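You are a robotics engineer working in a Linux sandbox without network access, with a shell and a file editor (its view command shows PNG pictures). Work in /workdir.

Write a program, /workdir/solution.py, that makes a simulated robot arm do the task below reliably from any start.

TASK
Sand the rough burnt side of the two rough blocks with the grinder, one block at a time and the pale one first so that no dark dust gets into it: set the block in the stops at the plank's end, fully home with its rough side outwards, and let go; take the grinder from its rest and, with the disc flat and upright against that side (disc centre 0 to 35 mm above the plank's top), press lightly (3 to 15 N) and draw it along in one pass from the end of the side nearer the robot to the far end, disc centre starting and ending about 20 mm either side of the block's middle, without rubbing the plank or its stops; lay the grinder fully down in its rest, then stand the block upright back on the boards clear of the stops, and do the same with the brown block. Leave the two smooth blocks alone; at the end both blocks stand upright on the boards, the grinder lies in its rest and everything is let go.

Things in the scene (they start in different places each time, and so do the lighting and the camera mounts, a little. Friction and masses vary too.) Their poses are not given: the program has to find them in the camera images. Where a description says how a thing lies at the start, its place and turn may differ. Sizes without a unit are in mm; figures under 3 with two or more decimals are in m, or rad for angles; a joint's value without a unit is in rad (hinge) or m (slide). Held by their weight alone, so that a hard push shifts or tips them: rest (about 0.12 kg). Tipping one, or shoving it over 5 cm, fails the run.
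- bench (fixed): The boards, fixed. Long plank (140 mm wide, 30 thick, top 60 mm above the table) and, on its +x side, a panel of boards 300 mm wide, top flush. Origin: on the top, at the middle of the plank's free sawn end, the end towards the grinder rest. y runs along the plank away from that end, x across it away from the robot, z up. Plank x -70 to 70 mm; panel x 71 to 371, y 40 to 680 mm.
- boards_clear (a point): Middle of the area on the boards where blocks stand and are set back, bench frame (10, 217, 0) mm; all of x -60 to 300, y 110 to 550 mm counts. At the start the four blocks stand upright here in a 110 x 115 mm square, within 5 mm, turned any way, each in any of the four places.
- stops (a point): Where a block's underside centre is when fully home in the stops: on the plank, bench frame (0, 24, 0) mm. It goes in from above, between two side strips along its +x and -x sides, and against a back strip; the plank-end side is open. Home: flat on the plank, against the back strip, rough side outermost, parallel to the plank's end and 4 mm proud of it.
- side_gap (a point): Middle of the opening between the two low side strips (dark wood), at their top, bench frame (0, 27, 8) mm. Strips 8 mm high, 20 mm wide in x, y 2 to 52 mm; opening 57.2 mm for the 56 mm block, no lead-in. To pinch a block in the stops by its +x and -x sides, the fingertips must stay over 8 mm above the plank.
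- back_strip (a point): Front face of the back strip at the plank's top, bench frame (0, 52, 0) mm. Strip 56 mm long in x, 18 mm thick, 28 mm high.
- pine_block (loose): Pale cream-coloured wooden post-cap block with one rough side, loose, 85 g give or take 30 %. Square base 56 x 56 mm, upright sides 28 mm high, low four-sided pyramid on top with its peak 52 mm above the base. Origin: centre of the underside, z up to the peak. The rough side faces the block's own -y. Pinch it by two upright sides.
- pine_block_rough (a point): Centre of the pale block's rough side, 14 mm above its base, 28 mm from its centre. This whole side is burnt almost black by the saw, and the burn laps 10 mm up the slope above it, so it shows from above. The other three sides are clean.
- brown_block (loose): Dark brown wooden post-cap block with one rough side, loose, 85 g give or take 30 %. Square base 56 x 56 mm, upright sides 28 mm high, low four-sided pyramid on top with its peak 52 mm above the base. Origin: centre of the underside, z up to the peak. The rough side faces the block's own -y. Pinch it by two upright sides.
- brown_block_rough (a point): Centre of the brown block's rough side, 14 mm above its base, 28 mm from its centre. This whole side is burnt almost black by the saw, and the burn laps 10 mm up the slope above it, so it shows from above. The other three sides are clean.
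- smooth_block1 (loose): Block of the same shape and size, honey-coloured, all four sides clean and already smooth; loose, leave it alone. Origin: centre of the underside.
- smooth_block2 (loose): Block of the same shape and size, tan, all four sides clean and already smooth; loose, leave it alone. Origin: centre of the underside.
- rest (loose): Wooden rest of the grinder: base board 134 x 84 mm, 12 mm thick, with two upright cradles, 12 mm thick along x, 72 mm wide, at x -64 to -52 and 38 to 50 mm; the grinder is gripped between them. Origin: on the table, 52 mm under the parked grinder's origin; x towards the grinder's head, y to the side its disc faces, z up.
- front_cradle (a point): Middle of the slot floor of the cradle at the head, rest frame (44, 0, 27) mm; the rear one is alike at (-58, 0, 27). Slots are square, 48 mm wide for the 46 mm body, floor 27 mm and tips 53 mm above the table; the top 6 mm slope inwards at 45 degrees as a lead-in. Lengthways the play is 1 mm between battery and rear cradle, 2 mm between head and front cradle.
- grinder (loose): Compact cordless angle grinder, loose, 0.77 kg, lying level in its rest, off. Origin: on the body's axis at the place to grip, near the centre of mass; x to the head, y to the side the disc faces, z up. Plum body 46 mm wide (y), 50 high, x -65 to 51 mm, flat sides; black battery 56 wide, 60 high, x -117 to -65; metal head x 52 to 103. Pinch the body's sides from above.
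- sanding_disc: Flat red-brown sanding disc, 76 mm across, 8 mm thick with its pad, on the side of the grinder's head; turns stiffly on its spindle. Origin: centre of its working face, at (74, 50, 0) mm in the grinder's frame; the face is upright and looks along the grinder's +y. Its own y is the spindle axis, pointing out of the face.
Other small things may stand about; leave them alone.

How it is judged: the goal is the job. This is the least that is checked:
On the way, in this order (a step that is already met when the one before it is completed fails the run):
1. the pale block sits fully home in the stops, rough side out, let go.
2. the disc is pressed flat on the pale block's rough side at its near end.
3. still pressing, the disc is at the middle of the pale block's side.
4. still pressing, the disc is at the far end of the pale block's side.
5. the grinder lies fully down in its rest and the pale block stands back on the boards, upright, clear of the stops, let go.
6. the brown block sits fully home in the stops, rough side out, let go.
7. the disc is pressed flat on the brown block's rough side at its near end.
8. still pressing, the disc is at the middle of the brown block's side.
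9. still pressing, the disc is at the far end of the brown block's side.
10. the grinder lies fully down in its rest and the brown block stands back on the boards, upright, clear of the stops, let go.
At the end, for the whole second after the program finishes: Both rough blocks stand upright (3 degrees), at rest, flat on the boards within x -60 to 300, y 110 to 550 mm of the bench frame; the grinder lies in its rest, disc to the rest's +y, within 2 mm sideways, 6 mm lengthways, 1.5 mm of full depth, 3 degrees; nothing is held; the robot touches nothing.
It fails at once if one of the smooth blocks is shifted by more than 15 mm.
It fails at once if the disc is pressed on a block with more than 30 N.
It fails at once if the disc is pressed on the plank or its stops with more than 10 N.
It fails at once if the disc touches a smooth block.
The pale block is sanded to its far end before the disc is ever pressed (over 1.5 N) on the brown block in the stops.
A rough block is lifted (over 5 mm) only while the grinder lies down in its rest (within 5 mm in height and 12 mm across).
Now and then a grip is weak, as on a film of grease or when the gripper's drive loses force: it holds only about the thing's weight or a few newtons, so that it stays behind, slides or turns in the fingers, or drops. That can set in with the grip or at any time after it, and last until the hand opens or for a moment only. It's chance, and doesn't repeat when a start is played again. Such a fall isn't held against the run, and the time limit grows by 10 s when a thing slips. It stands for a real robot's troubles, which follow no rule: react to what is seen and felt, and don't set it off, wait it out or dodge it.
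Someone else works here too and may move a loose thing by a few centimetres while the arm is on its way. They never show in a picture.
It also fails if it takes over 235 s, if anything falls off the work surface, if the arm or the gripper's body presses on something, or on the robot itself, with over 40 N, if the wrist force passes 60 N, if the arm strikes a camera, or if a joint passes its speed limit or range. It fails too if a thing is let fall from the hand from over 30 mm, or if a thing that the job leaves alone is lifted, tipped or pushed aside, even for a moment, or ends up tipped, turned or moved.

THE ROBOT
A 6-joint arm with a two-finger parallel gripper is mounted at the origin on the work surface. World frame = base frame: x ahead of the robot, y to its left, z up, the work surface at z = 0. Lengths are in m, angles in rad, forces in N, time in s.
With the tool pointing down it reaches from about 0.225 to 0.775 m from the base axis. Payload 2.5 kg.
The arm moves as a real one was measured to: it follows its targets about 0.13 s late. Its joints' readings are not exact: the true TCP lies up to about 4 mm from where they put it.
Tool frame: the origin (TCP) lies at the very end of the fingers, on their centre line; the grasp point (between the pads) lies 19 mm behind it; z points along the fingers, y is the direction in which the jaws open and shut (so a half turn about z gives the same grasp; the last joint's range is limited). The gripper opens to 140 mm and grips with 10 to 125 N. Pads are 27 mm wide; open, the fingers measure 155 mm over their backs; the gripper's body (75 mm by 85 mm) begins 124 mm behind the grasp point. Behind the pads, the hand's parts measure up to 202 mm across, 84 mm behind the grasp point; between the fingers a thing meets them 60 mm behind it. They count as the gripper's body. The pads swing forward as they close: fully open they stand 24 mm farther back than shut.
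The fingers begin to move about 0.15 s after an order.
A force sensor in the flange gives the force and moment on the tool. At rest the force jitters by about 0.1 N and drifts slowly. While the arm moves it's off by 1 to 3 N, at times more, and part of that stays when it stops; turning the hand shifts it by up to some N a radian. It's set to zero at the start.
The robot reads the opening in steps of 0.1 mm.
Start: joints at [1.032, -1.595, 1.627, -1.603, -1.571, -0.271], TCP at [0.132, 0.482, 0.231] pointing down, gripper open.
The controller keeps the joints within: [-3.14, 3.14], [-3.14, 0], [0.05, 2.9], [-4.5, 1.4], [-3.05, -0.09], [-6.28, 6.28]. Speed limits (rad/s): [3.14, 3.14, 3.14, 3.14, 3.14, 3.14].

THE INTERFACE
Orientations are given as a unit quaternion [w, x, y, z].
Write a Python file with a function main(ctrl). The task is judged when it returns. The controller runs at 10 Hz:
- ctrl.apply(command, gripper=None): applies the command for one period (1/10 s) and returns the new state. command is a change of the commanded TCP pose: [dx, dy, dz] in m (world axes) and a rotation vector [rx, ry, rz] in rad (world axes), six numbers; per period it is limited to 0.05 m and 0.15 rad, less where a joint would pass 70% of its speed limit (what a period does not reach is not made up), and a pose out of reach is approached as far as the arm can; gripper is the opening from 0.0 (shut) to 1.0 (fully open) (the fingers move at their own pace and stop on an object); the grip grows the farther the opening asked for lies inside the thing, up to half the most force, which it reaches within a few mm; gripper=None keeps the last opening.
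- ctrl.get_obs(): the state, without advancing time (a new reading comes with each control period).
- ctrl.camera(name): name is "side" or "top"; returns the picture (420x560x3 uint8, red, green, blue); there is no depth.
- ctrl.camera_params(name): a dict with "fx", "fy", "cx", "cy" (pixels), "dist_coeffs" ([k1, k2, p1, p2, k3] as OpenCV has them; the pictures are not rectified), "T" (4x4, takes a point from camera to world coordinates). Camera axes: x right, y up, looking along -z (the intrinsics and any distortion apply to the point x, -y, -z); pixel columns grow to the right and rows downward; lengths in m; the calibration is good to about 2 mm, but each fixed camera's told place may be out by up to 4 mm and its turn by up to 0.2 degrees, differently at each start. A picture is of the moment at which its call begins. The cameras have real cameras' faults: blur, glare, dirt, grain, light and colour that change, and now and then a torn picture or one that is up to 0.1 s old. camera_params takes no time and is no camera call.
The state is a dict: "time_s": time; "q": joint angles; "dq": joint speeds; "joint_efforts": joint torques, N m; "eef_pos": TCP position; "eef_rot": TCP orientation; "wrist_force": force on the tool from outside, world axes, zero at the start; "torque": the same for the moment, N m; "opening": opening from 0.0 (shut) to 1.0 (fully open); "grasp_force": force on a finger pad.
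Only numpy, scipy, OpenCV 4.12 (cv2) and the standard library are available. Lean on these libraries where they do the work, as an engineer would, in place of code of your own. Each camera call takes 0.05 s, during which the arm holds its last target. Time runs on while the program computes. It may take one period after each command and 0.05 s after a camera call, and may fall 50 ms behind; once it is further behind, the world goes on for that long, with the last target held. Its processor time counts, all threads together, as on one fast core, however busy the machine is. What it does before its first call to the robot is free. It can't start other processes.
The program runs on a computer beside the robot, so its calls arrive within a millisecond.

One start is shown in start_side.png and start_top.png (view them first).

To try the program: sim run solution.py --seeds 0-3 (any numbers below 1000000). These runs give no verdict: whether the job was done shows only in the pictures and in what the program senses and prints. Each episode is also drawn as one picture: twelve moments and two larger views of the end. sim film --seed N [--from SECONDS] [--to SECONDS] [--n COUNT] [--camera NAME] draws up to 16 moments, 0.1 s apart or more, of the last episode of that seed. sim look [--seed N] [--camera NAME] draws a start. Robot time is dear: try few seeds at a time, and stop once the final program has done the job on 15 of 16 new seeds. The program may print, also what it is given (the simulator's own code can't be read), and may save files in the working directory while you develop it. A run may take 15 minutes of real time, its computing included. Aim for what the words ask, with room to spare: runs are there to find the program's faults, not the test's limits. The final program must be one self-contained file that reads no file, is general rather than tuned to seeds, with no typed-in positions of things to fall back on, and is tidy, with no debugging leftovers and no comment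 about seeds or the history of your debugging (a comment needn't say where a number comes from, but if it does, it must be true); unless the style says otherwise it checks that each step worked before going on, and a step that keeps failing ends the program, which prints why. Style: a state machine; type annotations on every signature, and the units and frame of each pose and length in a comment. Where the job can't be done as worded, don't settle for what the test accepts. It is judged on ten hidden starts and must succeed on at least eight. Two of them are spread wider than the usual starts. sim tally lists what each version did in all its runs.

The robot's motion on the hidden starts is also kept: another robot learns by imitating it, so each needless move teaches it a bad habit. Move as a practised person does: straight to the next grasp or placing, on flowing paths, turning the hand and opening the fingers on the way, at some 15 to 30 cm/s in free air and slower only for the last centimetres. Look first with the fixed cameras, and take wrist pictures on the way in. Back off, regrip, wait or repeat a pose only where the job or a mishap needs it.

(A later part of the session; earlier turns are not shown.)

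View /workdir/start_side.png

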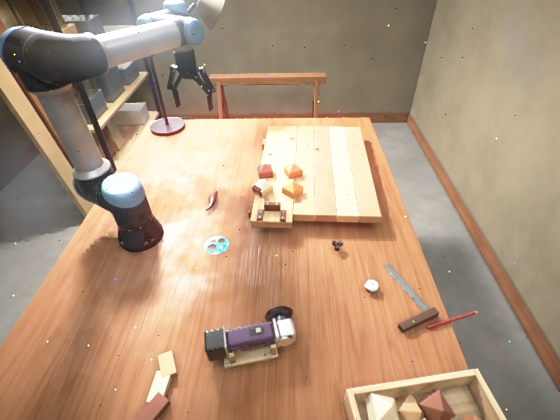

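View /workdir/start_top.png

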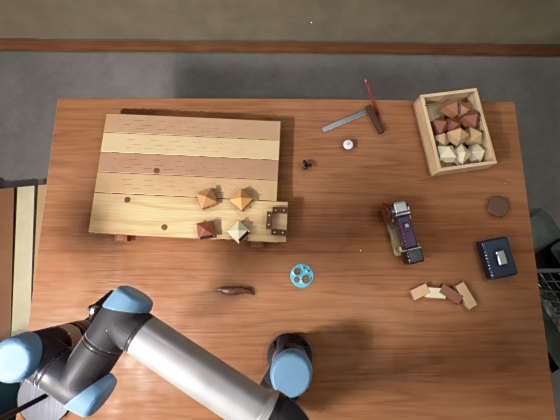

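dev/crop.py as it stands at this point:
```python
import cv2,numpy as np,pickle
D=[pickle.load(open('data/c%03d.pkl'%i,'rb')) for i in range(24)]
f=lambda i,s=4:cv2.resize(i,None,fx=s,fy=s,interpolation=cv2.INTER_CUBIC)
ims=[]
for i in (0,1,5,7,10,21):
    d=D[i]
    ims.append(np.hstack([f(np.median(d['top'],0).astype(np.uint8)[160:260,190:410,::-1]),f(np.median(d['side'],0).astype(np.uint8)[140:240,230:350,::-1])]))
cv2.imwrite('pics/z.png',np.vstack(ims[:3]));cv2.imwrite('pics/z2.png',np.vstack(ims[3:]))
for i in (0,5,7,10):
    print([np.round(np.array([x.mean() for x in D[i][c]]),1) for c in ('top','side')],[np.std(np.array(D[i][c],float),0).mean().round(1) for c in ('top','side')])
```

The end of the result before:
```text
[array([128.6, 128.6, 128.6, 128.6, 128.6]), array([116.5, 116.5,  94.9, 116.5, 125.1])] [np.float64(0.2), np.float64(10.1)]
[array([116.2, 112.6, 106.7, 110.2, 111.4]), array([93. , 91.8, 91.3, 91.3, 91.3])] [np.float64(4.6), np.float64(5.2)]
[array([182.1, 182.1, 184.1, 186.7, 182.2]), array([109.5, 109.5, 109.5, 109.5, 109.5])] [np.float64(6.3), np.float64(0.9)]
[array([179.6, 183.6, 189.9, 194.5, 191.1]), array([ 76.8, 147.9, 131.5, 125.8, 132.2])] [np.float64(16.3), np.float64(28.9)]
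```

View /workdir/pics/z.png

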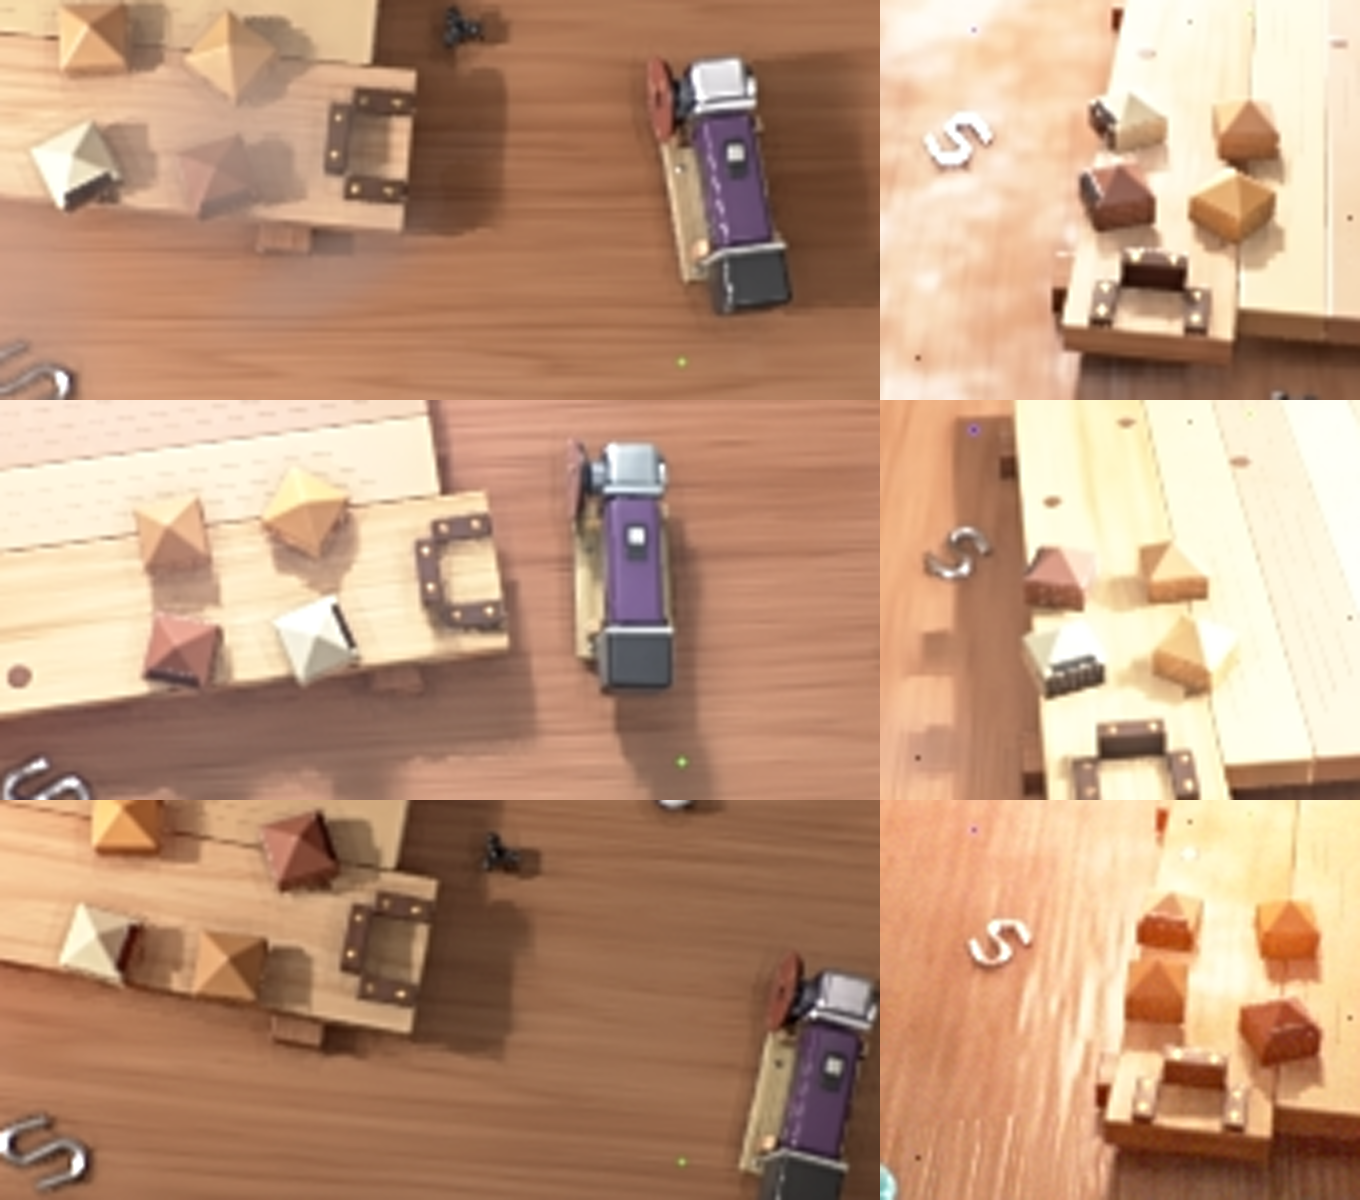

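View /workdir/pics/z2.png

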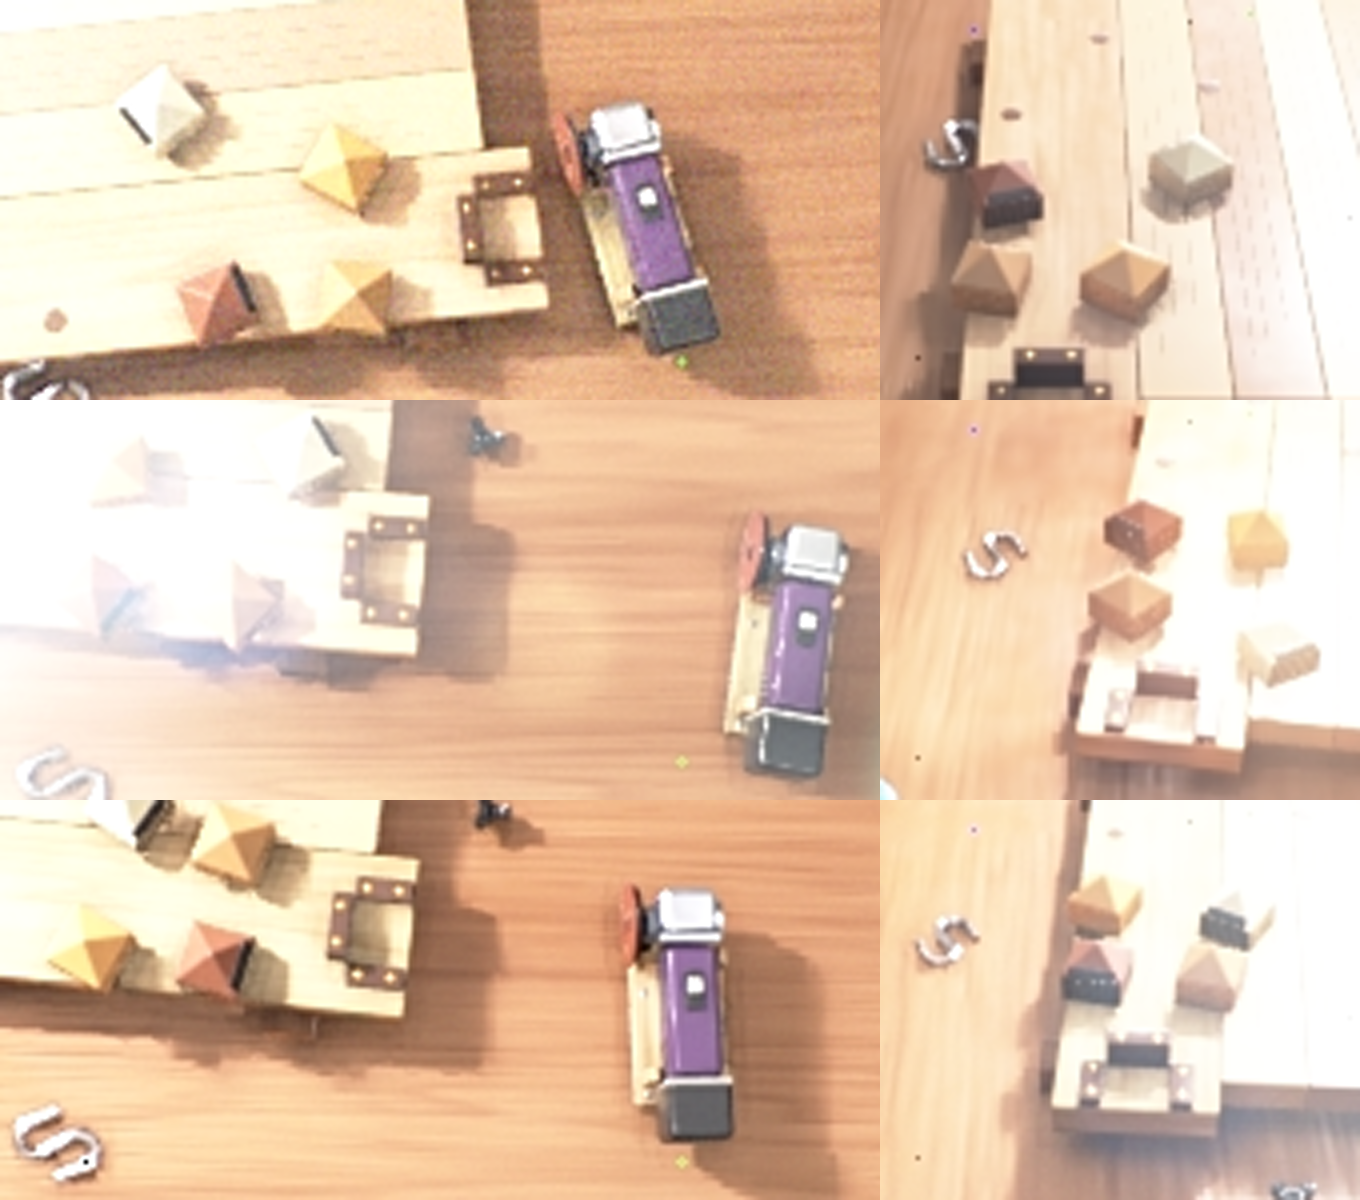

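```bash
cd /workdir; cat > dev/vis.py <<'E'
from __future__ import annotations

import itertools
from dataclasses import dataclass
from enum import Enum, auto
from typing import Any, Callable, Sequence

import cv2
import numpy as np
from scipy.spatial import ConvexHull
from scipy.spatial.transform import Rotation

cv2.setNumThreads(1)

Array = np.ndarray
MM = 1e-3
DEG = np.pi / 180

BOARDS_Z = 60 * MM  # m, world: top of the boards
PARKED_Z = 52 * MM  # m, world: origin of the grinder in its rest


# ------------------------------------------------------------------ poses

def pose(x: float = 0.0, y: float = 0.0, z: float = 0.0, yaw: float = 0.0) -> Array:
    """Level pose from a position (m) and a turn about z (rad), both in the parent frame."""
    c, s = np.cos(yaw), np.sin(yaw)
    return np.array([[c, -s, 0, x], [s, c, 0, y], [0, 0, 1, z], [0, 0, 0, 1.0]])


def turn(rotvec: Sequence[float]) -> Array:
    """Pure rotation from a rotation vector (rad)."""
    out = np.eye(4)
    out[:3, :3] = Rotation.from_rotvec(rotvec).as_matrix()
    return out


def nudged(base: Array, step: Array) -> Array:
    """The pose shifted by step[:3] (m) and turned about its origin by step[3:] (rad), world axes."""
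    out = turn(step[3:]) @ base
    out[:3, 3] = base[:3, 3] + step[:3]
    return out


def offset(start: Array, end: Array) -> Array:
    """The step (m and rad, world axes) that nudges one pose into another."""
    rotvec = Rotation.from_matrix(end[:3, :3] @ start[:3, :3].T).as_rotvec()
    return np.r_[end[:3, 3] - start[:3, 3], rotvec]


def carry(frame: Array, points: Array) -> Array:
    """Points (m) given in a frame, expressed in that frame's parent."""
    return points @ frame[:3, :3].T + frame[:3, 3]


def yaw_of(frame: Array) -> float:
    """Heading (rad) of a frame's x axis in its parent."""
    return float(np.arctan2(frame[1, 0], frame[0, 0]))


def wrap(angle: float, period: float = 2 * np.pi) -> float:
    """The angle (rad) brought within half a period of zero."""
    return (angle + period / 2) % period - period / 2


# ------------------------------------------------------------------ shapes

def box(x: Sequence[float], y: Sequence[float], z: Sequence[float]) -> Array:
    """Corners of a box from its three ranges."""
    return np.array(list(itertools.product(x, y, z)), float)


def rounded_bar(x: Sequence[float], half_y: float, half_z: float, radius: float) -> Array:
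    """Corners of a bar along x whose four long edges are rounded."""
    arc = np.linspace(0, np.pi / 2, 4)
    return np.array([(end, sy * (half_y - radius + radius * np.cos(a)), sz * (half_z - radius + radius * np.sin(a)))
                     for end in x for sy in (-1, 1) for sz in (-1, 1) for a in arc])


def wheel(x: float, y: Sequence[float], radius: float) -> Array:
    """Corners of a disc whose axis runs along y."""
    rim = np.linspace(0, 2 * np.pi, 20, endpoint=False)
    return np.array([(x + radius * np.cos(a), face, radius * np.sin(a)) for face in y for a in rim])


class Shape:
    """Convex solids with points sampled along their edges; kept in m, in the thing's own frame."""

    def __init__(self, solids: Sequence[Array], spacing: float,
                 keep: Callable[[Array], Array] | None = None) -> None:
        """Solids' corners, the spacing of the samples and the points that `keep` picks from are in mm."""
        self.corners = np.vstack(solids) * MM
        self.planes = []
        rows = []
        for corners in solids:
            hull = ConvexHull(corners)
            self.planes.append(np.unique(hull.equations.round(6), axis=0) * [1, 1, 1, MM])
            for face, neighbours in enumerate(hull.neighbors):
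                for k, other in enumerate(neighbours):
                    normals = hull.equations[[face, other], :3]
                    if other < face or normals[0] @ normals[1] > 0.9999:
                        continue
                    a, b = corners[np.delete(hull.simplices[face], k)]
                    length = np.linalg.norm(b - a)
                    count = round(length / spacing)
                    rows += [np.r_[a + (b - a) * (i + 0.5) / count, (b - a) / length, normals.ravel()]
                             for i in range(count)]
        table = np.array(rows)
        if keep is not None:
            table = table[keep(table[:, :3])]
        self.points, self.tangents = table[:, :3] * MM, table[:, 3:6]
        self.normals = table[:, 6:].reshape(-1, 2, 3)
        self.sharp = np.sum(self.normals[:, 0] * self.normals[:, 1], axis=1) < np.cos(40 * DEG)

    def hides(self, points: Array, eye: Array) -> Array:
        """Which points the solids hide from the eye (all in m, own frame)."""
        rays = eye - points
        rays /= np.linalg.norm(rays, axis=1, keepdims=True)
        hidden = np.zeros(len(points), bool)
        for planes in self.planes:
            rate = rays @ planes[:, :3].T + 1e-12
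            crossing = -(points @ planes[:, :3].T + planes[:, 3] + 0.2 * MM) / rate
            enter = np.where(rate < 0, crossing, 0.0).max(axis=1)
            hidden |= enter < np.where(rate > 0, crossing, np.inf).min(axis=1)
        return hidden

    def edges(self, place: Array, eye: Array) -> tuple[Array, Array]:
        """Points (m, world) and directions of the creases and outlines seen from the eye (m, world)."""
        own_eye = carry(np.linalg.inv(place), eye)
        facing = np.einsum("ijk,ik->ij", self.normals, own_eye - self.points) > 0
        seen = np.flatnonzero(np.where(self.sharp, facing.any(axis=1), facing[:, 0] != facing[:, 1]))
        seen = seen[~self.hides(self.points[seen], own_eye)]
        return carry(place, self.points[seen]), self.tangents[seen] @ place[:3, :3].T


# Solids in mm, each in its thing's own frame.
BENCH_SOLIDS = [box((-70, 70), (0, 680), (-30, 0)), box((70, 371), (40, 680), (-30, 0)),
                box((-48.6, -28.6), (2, 52), (0, 8)), box((28.6, 48.6), (2, 52), (0, 8)),
                box((-28, 28), (52, 70), (0, 28))]
BENCH = Shape(BENCH_SOLIDS, 8, lambda p: (p[:, 1] < 600) & (p[:, 2] > -1))
PLANK_END = Shape(BENCH_SOLIDS, 12, lambda p: (p[:, 1] < 95) & (p[:, 0] < 120) & (p[:, 2] > -1))
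BLOCK = Shape([np.vstack([box((-28, 28), (-28, 28), (0, 28)), [(0, 0, 52)]])], 8)
GRINDER = Shape([rounded_bar((-65, 51), 23, 25, 6), rounded_bar((-117, -65), 28, 30, 6),
                 rounded_bar((52, 103), 25, 25, 10), wheel(74, (42, 50), 38)], 8)
REST = Shape([box((-74, 60), (-42, 42), (0, 12))]
             + [box(x, y, (12, top)) for x in ((-64, -52), (38, 50))
                for y, top in (((-36, -24), 53), ((-24, 24), 27), ((24, 36), 53))], 8)


# ------------------------------------------------------------------ vision

class Camera:
    """A fixed camera, as the pinhole that its undistorted pictures obey."""

    def __init__(self, params: dict[str, Any]) -> None:
        self.matrix = np.array([[params["fx"], 0, params["cx"]], [0, params["fy"], params["cy"]], [0, 0, 1]])
        self.place = np.array(params["T"]) @ np.diag([1.0, -1, -1, 1])  # world pose, OpenCV's camera axes
        self.maps = cv2.initUndistortRectifyMap(self.matrix, np.array(params["dist_coeffs"]), None,
                                                self.matrix, (560, 420), cv2.CV_32FC1)

    @property
    def eye(self) -> Array:
        """Centre of projection (m, world)."""
        return self.place[:3, 3]

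    def project(self, points: Array) -> Array:
        """Pixels of points (m, world)."""
        rays = (points - self.eye) @ self.place[:3, :3] @ self.matrix.T
        return rays[..., :2] / rays[..., 2:]

    def across(self, points: Array, tangents: Array) -> tuple[Array, Array]:
        """Pixels of edge points (m, world) and the unit normals of their edges in the picture."""
        pixels = self.project(points)
        along = self.project(points + MM * tangents) - pixels
        along /= np.linalg.norm(along, axis=1, keepdims=True) + 1e-9
        return pixels, along[:, ::-1] * [-1, 1]


def sample(image: Array, pixels: Array) -> Array:
    """Interpolated values of an image at an (n, m, 2) array of pixels."""
    return cv2.remap(image, pixels.astype(np.float32), None, cv2.INTER_LINEAR)


class View:
    """One undistorted picture, with its edge directions and a mask of what the arm leaves free."""

    def __init__(self, camera: Camera, picture: Array, free: Array) -> None:
        self.camera, self.free = camera, free
        self.rgb = cv2.remap(picture.astype(np.float32), *camera.maps, cv2.INTER_CUBIC)
        mix = np.array([[0.33, 0.33, 0.33], [0.8, -0.8, 0], [0.35, 0.35, -0.7]], np.float32)
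        tones = cv2.GaussianBlur(cv2.transform(self.rgb, mix), (3, 3), 0.45)
        self.dx, self.dy = (cv2.Scharr(tones, cv2.CV_32F, i, 1 - i, scale=1 / 32) for i in (1, 0))
        add = np.ones((1, 3), np.float32)
        xx, yy, xy = (cv2.transform(p, add) for p in (self.dx * self.dx, self.dy * self.dy, self.dx * self.dy))
        self.floor = 9.0 + 2 * float(np.median((xx + yy)[::5, ::5]))  # squared gradient of grain and noise
        weight = free / (xx + yy + self.floor)
        doubled = cv2.resize(cv2.merge([(xx - yy) * weight, 2 * xy * weight]), None, fx=2, fy=2)
        self.directions = doubled.view(np.complex64)[..., 0]  # strength * exp(2i * angle), twice the size

    def agreement(self, shape: Shape, place: Array, shifts: Array) -> tuple[Array, int]:
        """Summed agreement of edge directions for each shift (m, world) of a pose, and the edge count."""
        pixels, normals = self.camera.across(*shape.edges(place, self.camera.eye))
        moves = self.camera.project(place[:3, 3] + shifts) - self.camera.project(place[:3, 3])
        stride = [1, self.directions.shape[1]]
        index = (np.rint(2 * moves).astype(int) @ stride)[:, None] + np.rint(2 * pixels + 0.5).astype(int) @ stride
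        wanted = ((normals[:, 0] - 1j * normals[:, 1]) ** 2).astype(np.complex64)
        return (self.directions.take(index, mode="clip") @ wanted).real, len(pixels)

    def edge_errors(self, shape: Shape, place: Array, reach: float) -> tuple[Array, Array, Array, Array]:
        """Edge points (m, world), their normals, distances (px) to the edges in the picture, and weights."""
        points, tangents = shape.edges(place, self.camera.eye)
        pixels, normals = self.camera.across(points, tangents)
        steps = np.linspace(-2 * reach, 2 * reach, 17)
        probes = pixels[:, None] + steps[:, None] * normals[:, None]
        slope = sample(self.dx, probes) * normals[:, :1, None] + sample(self.dy, probes) * normals[:, 1:, None]
        power = np.sum(slope ** 2, axis=2)
        height = np.sqrt(power)
        left, middle, right = height[:, :-2], height[:, 1:-1], height[:, 2:]
        merit = (middle >= left) * (middle > right) * np.sqrt(middle) * np.exp(-0.5 * (steps[1:-1] / reach) ** 2)
        best = np.arange(len(points)), merit.argmax(axis=1)
        left, middle, right = left[best], middle[best], right[best]
        fraction = np.clip(0.5 * (right - left) / (2 * middle - left - right + 1e-6), -0.5, 0.5)
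        errors = steps[best[1] + 1] + fraction * (steps[1] - steps[0])
        weights = (merit[best] > 0) * middle ** 2 / (middle ** 2 + 3 * self.floor)
        return points, normals, errors, weights * sample(self.free, pixels[None])[0]


LEVEL = np.array([20 * MM, 20 * MM, 0, 0, 0, 0.3])  # how far a standing thing's pose may give (m, rad, world)


def score(views: Sequence[View], shape: Shape, place: Array, shifts: Array = np.zeros((1, 3))) -> Array:
    """Share of a shape's edges that the pictures show, for each shift (m, world) of its pose."""
    sums, counts = zip(*(view.agreement(shape, place, shifts) for view in views))
    return sum(sums) / sum(counts)


def refine(views: Sequence[View], shape: Shape, place: Array, give: Array = LEVEL) -> Array:
    """World pose fitted to the edges, by Gauss-Newton steps on the axes that may give."""
    for reach in (1.6, 1.2, 0.9, 0.8):
        normal, gradient = np.eye(6), np.zeros(6)
        for view in views:
            points, normals, errors, weights = view.edge_errors(shape, place, reach)
            moved = view.camera.project(points[:, None] + MM * np.eye(3)) - view.camera.project(points)[:, None]
            by_shift = np.einsum("ijk,ik->ij", moved, normals) / MM
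            jacobian = np.hstack([by_shift, np.cross(points - place[:3, 3], by_shift)]) * give
            weights = weights / (1 + (errors / (0.7 * reach)) ** 2)
            normal += jacobian.T @ (weights[:, None] * jacobian)
            gradient += jacobian.T @ (weights * errors)
        place = nudged(place, give * np.linalg.solve(normal, gradient))
    return place


def search(views: Sequence[View], shape: Shape, centres: Sequence[Array], yaws: Array,
           half: float, step: float, count: int) -> list[Array]:
    """The best distinct world poses within +-half (m) of some centre poses, turned by each of the yaws (rad)."""
    ticks = np.arange(-half, half + step / 2, step)
    shifts = box(ticks, ticks, (0,))
    found = []
    for centre in centres:
        turned = [nudged(centre, np.r_[np.zeros(5), yaw]) for yaw in yaws]
        scores = np.array([score(views, shape, place, shifts) for place in turned])
        best = scores.max(axis=0).reshape(len(ticks), -1)
        peaks = np.flatnonzero(best == cv2.dilate(best, np.ones((5, 5))))
        found += [(best.flat[i], turned[scores[:, i].argmax()], shifts[i]) for i in peaks]
    found.sort(key=lambda item: -item[0])
    kept: list[Array] = []
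    for _, place, shift in found:
        place = nudged(place, np.r_[shift, np.zeros(3)])
        if all(np.linalg.norm(place[:3, 3] - other[:3, 3]) > 2.5 * step for other in kept):
            kept.append(place)
            if len(kept) == count:
                break
    return kept
E
cat > dev/t1.py <<'E'
import sys,pickle,time; sys.path.insert(0,'dev')
from vis import *
def load(i):
    d=pickle.load(open('data/c%03d.pkl'%i,'rb'))
    return [View(Camera(d[c+'_p']),np.mean(d[c][:3],0),np.ones((420,560),np.float32)) for c in ('top','side')]
def draw(v,items,ctr,hw,hh,s=4):
    c=v.camera.project(ctr).astype(int); x0,y0=c[0]-hw,c[1]-hh
    M=np.float32([[s,0,-s*x0],[0,s,-s*y0]])
    im=cv2.warpAffine(np.clip(v.rgb,0,255).astype(np.uint8)[...,::-1].copy(),M,(2*hw*s,2*hh*s),flags=cv2.INTER_CUBIC)
    for sh,p,col in items:
        for u in v.camera.project(sh.edges(p,v.camera.eye)[0]):
            cv2.circle(im,tuple(np.rint((u-[x0,y0])*s).astype(int).tolist()),1,col,-1)
    return im
if __name__=='__main__':
  out=[];res={}
  for i in range(24):
    t=time.process_time(); V=load(i); t0=time.process_time()
    cs=[pose(x,y,BOARDS_Z) for x in np.arange(.33,.72,.12) for y in np.arange(-.18,.25,.12)]
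    c=search(V,PLANK_END,cs,np.arange(-20,21,8)*DEG,.06,.005,6)
    c=[refine(V,PLANK_END,p) for p in c]; sc=[score(V,PLANK_END,p)[0] for p in c]
    b=refine(V,BENCH,refine(V,BENCH,c[np.argmax(sc)]))
    bs=[refine([v],BENCH,b) for v in V]
    t1=time.process_time()
    mid=(bs[0][:3,3]+bs[1][:3,3])/2
    for v,p in zip(V,bs): v.camera.place[:3,3]+=mid-p[:3,3]
    b[:3,3]=mid; b=refine(V,BENCH,b)
    cs=[b@pose(x,y) for x in np.arange(-.02,.33,.11) for y in np.arange(.14,.55,.11)]
    c=search(V,BLOCK,cs,np.arange(0,90,11.25)*DEG,.056,.004,8)
    c=[refine(V,BLOCK,p) for p in c]; s2=np.array([score(V,BLOCK,p)[0] for p in c])
    t2=time.process_time()
    cs=[pose(x,y,PARKED_Z) for x in np.arange(.33,.72,.12) for y in np.arange(-.45,-.05,.12)]
    g=search(V,GRINDER,cs,np.arange(-24,25,6)*DEG,.06,.005,4)
    g=[refine(V,GRINDER,p) for p in g]; s3=np.array([score(V,GRINDER,p)[0] for p in g]); g=g[s3.argmax()]
    gs=[refine([v],GRINDER,g) for v in V]
    t3=time.process_time()
    print(i,np.round([t0-t,t1-t0,t2-t1,t3-t2],2),'bench',b[:2,3].round(3),round(yaw_of(b)/DEG,1),np.round(sorted(sc)[::-1][:2],2),(offset(*bs)[[0,1,5]]/[MM,MM,DEG]).round(1),'blk',s2.round(2),'gr',g[:2,3].round(3),round(yaw_of(g)/DEG,1),s3.max().round(2),(offset(*gs)[[0,1,5]]/[MM,MM,DEG]).round(1))
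    it=[(BENCH,b,(0,255,0)),(GRINDER,g,(0,255,0)),(REST,g@pose(z=-PARKED_Z),(255,255,0))]+[(BLOCK,c[k],(255,0,0)) for k in np.argsort(-s2)[:4]]
    res[i]=(b,g,[c[k] for k in np.argsort(-s2)[:4]],[v.camera.place for v in V])
    out.append(np.hstack([draw(V[0],it,carry(b,np.array([.04,.13,0])),60,45),draw(V[1],it,carry(b,np.array([.04,.1,0])),45,45),draw(V[0],it,g[:3,3],30,45),draw(V[1],it,g[:3,3],55,45)]))
  pickle.dump(res,open('dev/res.pkl','wb'))
  cv2.imwrite('pics/z.png',np.vstack([out[i] for i in (0,5,7,10)]))
E
OMP_NUM_THREADS=1 OPENBLAS_NUM_THREADS=1 python3 dev/t1.py
```

View /workdir/pics/z.png

```text
0 [0.19 0.49 0.39 0.69] bench [ 0.549 -0.017] -5.5 [0.6  0.26] [-4.1 -1.8 -0.1] blk [0.59 0.56 0.48 0.49 0.28 0.21 0.2  0.19] gr [ 0.528 -0.29 ] 6.3 0.62 [-0.4  0.2 -0.5]
1 [0.14 0.54 0.43 0.7 ] bench [ 0.534 -0.086] 5.1 [0.46 0.26] [ 3.  -8.7 -0.1] blk [0.55 0.54 0.53 0.45 0.29 0.24 0.28 0.22] gr [ 0.54  -0.205] -4.7 0.55 [ 1.4 -0.4  0.7]
2 [0.1  0.46 0.39 0.63] bench [0.462 0.009] 1.1 [0.64 0.35] [ 0.8 -2.4  0.1] blk [0.61 0.54 0.51 0.47 0.25 0.29 0.27 0.22] gr [ 0.461 -0.28 ] -11.1 0.53 [-1.4  2.4 -1. ]
3 [0.08 0.53 0.43 0.61] bench [ 0.481 -0.032] -2.5 [0.65 0.39] [ 1.1 -0.8  0.2] blk [0.54 0.52 0.49 0.45 0.19 0.22 0.22 0.22] gr [ 0.437 -0.361] -13.0 0.54 [ 0.8 -0.7 -1. ]
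4 [0.06 0.47 0.37 0.65] bench [ 0.519 -0.01 ] -4.6 [0.64 0.37] [-1.1  1.4  0.1] blk [0.58 0.52 0.51 0.43 0.28 0.26 0.24 0.24] gr [ 0.542 -0.176] -13.2 0.54 [-1.   2.6  0.7]
5 [0.06 0.48 0.3  0.62] bench [ 0.554 -0.006] -4.8 [0.52 0.34] [ 0.9 -0.1  0.2] blk [0.63 0.61 0.59 0.58 0.37 0.28 0.21 0.26] gr [ 0.476 -0.355] -7.7 0.47 [1.4 0.1 0.6]
6 [0.06 0.47 0.31 0.55] bench [ 0.535 -0.004] -1.1 [0.62 0.32] [ 3.7  2.5 -0. ] blk [0.58 0.55 0.55 0.51 0.17 0.21 0.2  0.19] gr [ 0.475 -0.169] -6.1 0.48 [-3.3  1.   0.1]
7 [0.07 0.45 0.37 0.45] bench [ 0.483 -0.119] 3.0 [0.48 0.26] [-5.3  0.9 -0.2] blk [0.54 0.52 0.51 0.41 0.24 0.23 0.22 0.19] gr [ 0.487 -0.214] 11.8 0.51 [-1.3 -0.2 -0.4]
8 [0.08 0.46 0.34 0.62] bench [0.507 0.005] 3.4 [0.64 0.33] [-0.5 -5.6  0.3] blk [0.58 0.52 0.55 0.47 0.31 0.23 0.27 0.21] gr [ 0.492 -0.28 ] -4.6 0.54 [-0.4  2.3 -0.7]
9 [0.05 0.48 0.36 0.57] bench [0.427 0.092] -2.9 [0.58 0.33] [0.  0.8 0. ] blk [0.64 0.59 0.57 0.45 0.26 0.25 0.2  0.2 ] gr [ 0.39  -0.239] 10.2 0.49 [-0.4  0.1  0.8]
10 [0.05 0.42 0.25 0.6 ] bench [ 0.531 -0.005] -5.3 [0.51 0.34] [ 5.3  2.6 -0. ] blk [0.51 0.46 0.44 0.4  0.21 0.22 0.2  0.21] gr [ 0.47  -0.329] -11.5 0.5 [-0.5  0.1 -0.4]
11 [0.06 0.5  0.37 0.66] bench [0.447 0.083] -3.8 [0.55 0.34] [-5.2  1.4 -0.1] blk [0.62 0.57 0.51 0.45 0.2  0.2  0.23 0.23] gr [ 0.478 -0.326] -11.6 0.53 [ 1.4 -1.4 -0.2]
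12 [0.06 0.44 0.34 0.67] bench [ 0.557 -0.017] -4.1 [0.52 0.34] [-0.5  7.9  0. ] blk [0.63 0.5  0.47 0.48 0.27 0.29 0.34 0.25] gr [ 0.448 -0.373] 9.9 0.56 [ 0.2 -2.9 -0. ]
13 [0.08 0.52 0.41 0.68] bench [ 0.536 -0.01 ] -2.7 [0.55 0.31] [-5.   0.1 -0.3] blk [0.56 0.51 0.52 0.42 0.29 0.26 0.27 0.29] gr [ 0.402 -0.289] -12.4 0.46 [ 0.5 -0.5 -0.9]
14 [0.06 0.46 0.4  0.6 ] bench [0.439 0.035] -1.7 [0.6  0.37] [ 2.  -0.9  0.3] blk [0.52 0.51 0.46 0.48 0.24 0.24 0.22 0.23] gr [ 0.483 -0.406] 10.9 0.57 [ 0.6 -0.4  0.3]
15 [0.05 0.5  0.4  0.69] bench [0.549 0.011] -5.1 [0.64 0.34] [-1.  -2.9 -0.3] blk [0.58 0.54 0.47 0.43 0.27 0.23 0.26 0.25] gr [ 0.474 -0.369] -5.1 0.51 [-0.5 -0.7 -0.9]
16 [0.07 0.49 0.4  0.63] bench [ 0.487 -0.114] 4.3 [0.6  0.28] [ 1.1 -6.9  0.1] blk [0.63 0.62 0.55 0.55 0.25 0.23 0.23 0.21] gr [ 0.469 -0.276] 6.1 0.56 [ 0.1 -0.9  0.5]
17 [0.06 0.44 0.36 0.57] bench [0.499 0.011] -1.4 [0.55 0.37] [ 3.9 -5.8  0.2] blk [0.55 0.55 0.55 0.47 0.23 0.2  0.25 0.21] gr [ 0.41  -0.313] 1.8 0.49 [-0.8 -0.2 -0.3]
18 [0.06 0.47 0.36 0.59] bench [ 0.548 -0.038] 0.2 [0.66 0.3 ] [ 0.3 -2.6 -0.2] blk [0.63 0.64 0.61 0.52 0.33 0.28 0.29 0.31] gr [ 0.473 -0.357] 13.4 0.56 [ 1.   2.4 -0.8]
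19 [0.06 0.53 0.42 0.68] bench [0.553 0.   ] -4.7 [0.5  0.33] [-5.7 -8.3 -0.1] blk [0.66 0.62 0.53 0.46 0.31 0.28 0.21 0.21] gr [ 0.526 -0.269] -11.7 0.48 [-0.6 -0.   0.2]
20 [0.06 0.51 0.42 0.65] bench [0.544 0.019] -5.1 [0.64 0.36] [ 0.4 -3.6  0.1] blk [0.63 0.6  0.62 0.49 0.33 0.28 0.25 0.28] gr [ 0.502 -0.214] 0.2 0.54 [-0.9  2.9  1.8]
21 [0.07 0.5  0.4  0.65] bench [0.542 0.009] -4.8 [0.55 0.36] [ 0.4  4.8 -0.3] blk [0.62 0.57 0.54 0.45 0.28 0.29 0.23 0.16] gr [ 0.487 -0.234] 0.7 0.57 [-0.   0.8  1.4]
22 [0.05 0.49 0.4  0.65] bench [ 0.567 -0.023] 1.9 [0.68 0.42] [-0.9  2.3  0.2] blk [0.6  0.59 0.57 0.53 0.18 0.17 0.24 0.17] gr [ 0.545 -0.194] 10.7 0.53 [-0.  -0.5  0.5]
23 [0.06 0.5  0.4  0.65] bench [ 0.548 -0.002] -4.4 [0.63 0.36] [-2.8 -1.5  0.3] blk [0.61 0.56 0.56 0.48 0.31 0.27 0.17 0.18] gr [ 0.51  -0.316] -7.1 0.55 [-1.6  1.2 -0.9]
```

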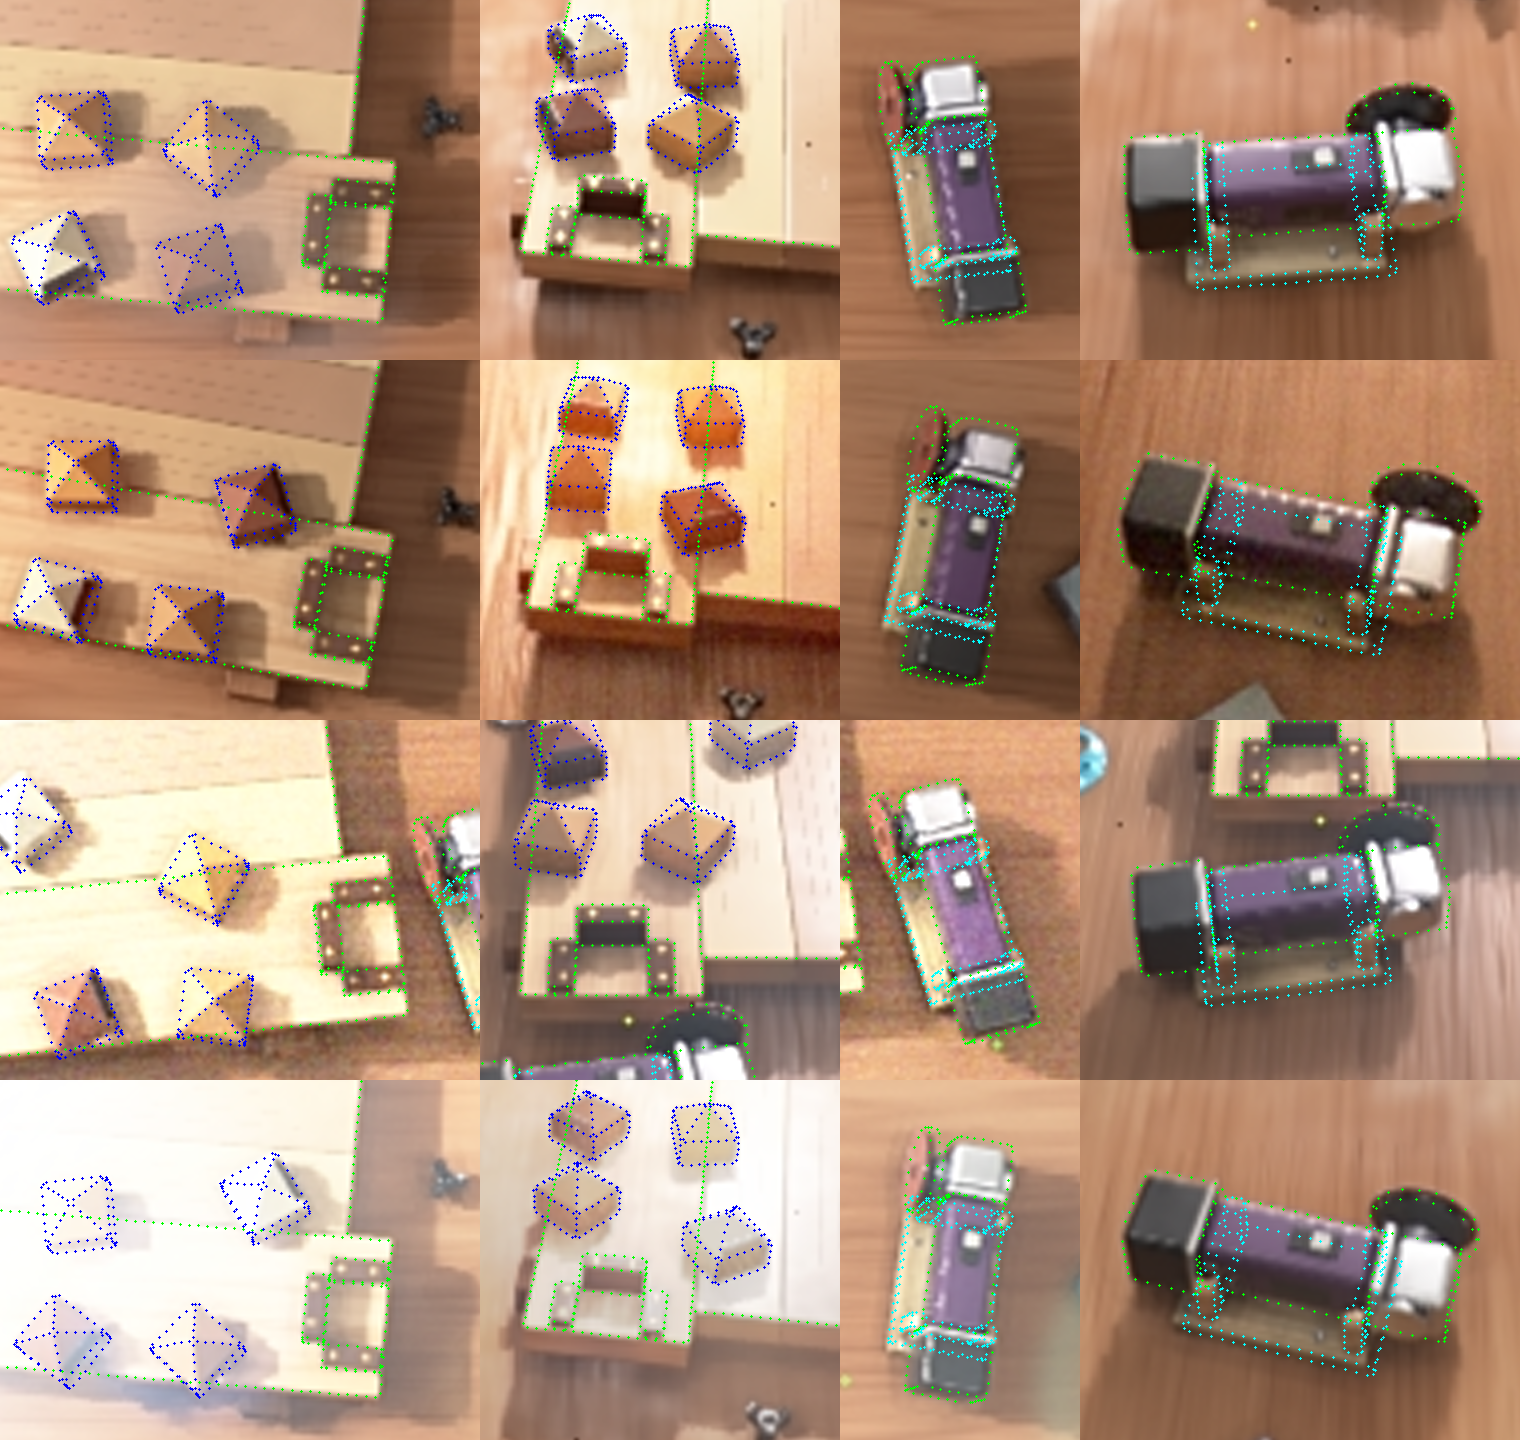

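```bash
cd /workdir; cat > dev/t2.py <<'E'
from t1 import *
res=pickle.load(open('dev/res.pkl','rb'))
s=3.
X,Y=np.meshgrid(np.arange(-135,125,1/s),np.arange(65,-65,-1/s))
acc={}
for i in range(24):
    V=load(i); b,g,B,pl=res[i]
    for v,p in zip(V,pl): v.camera.place=p
    for key,v,P in (('top z=25',V[0],np.dstack([X,Y,0*X+25])),('side z=25',V[1],np.dstack([X,Y,0*X+25])),('side y=-23',V[1],np.dstack([X,0*X-23,Y])),('side z=-40',V[1],np.dstack([X,Y,0*X-40])),('top z=-40',V[0],np.dstack([X,Y,0*X-40])),('side y=46',V[1],np.dstack([X,0*X+46,Y]))):
        acc[key]=acc.get(key,0)+sample(v.rgb,v.camera.project(carry(g,P*MM)))/24
ims=[]
for k,a in acc.items():
    a=np.clip(a,0,255).astype(np.uint8)[...,::-1].copy()
    for x in range(-120,121,20):
        for y in range(-60,61,20): cv2.circle(a,(int((x+135)*s),int((65-y)*s)),2 if x or y else 4,(0,255,0),-1)
    cv2.putText(a,k,(5,20),0,.7,(255,255,255)); ims.append(a)
cv2.imwrite('pics/z.png',np.vstack([np.hstack(ims[i:i+2]) for i in (0,2,4)]))
E
python3 dev/t2.py
```

View /workdir/pics/z.png

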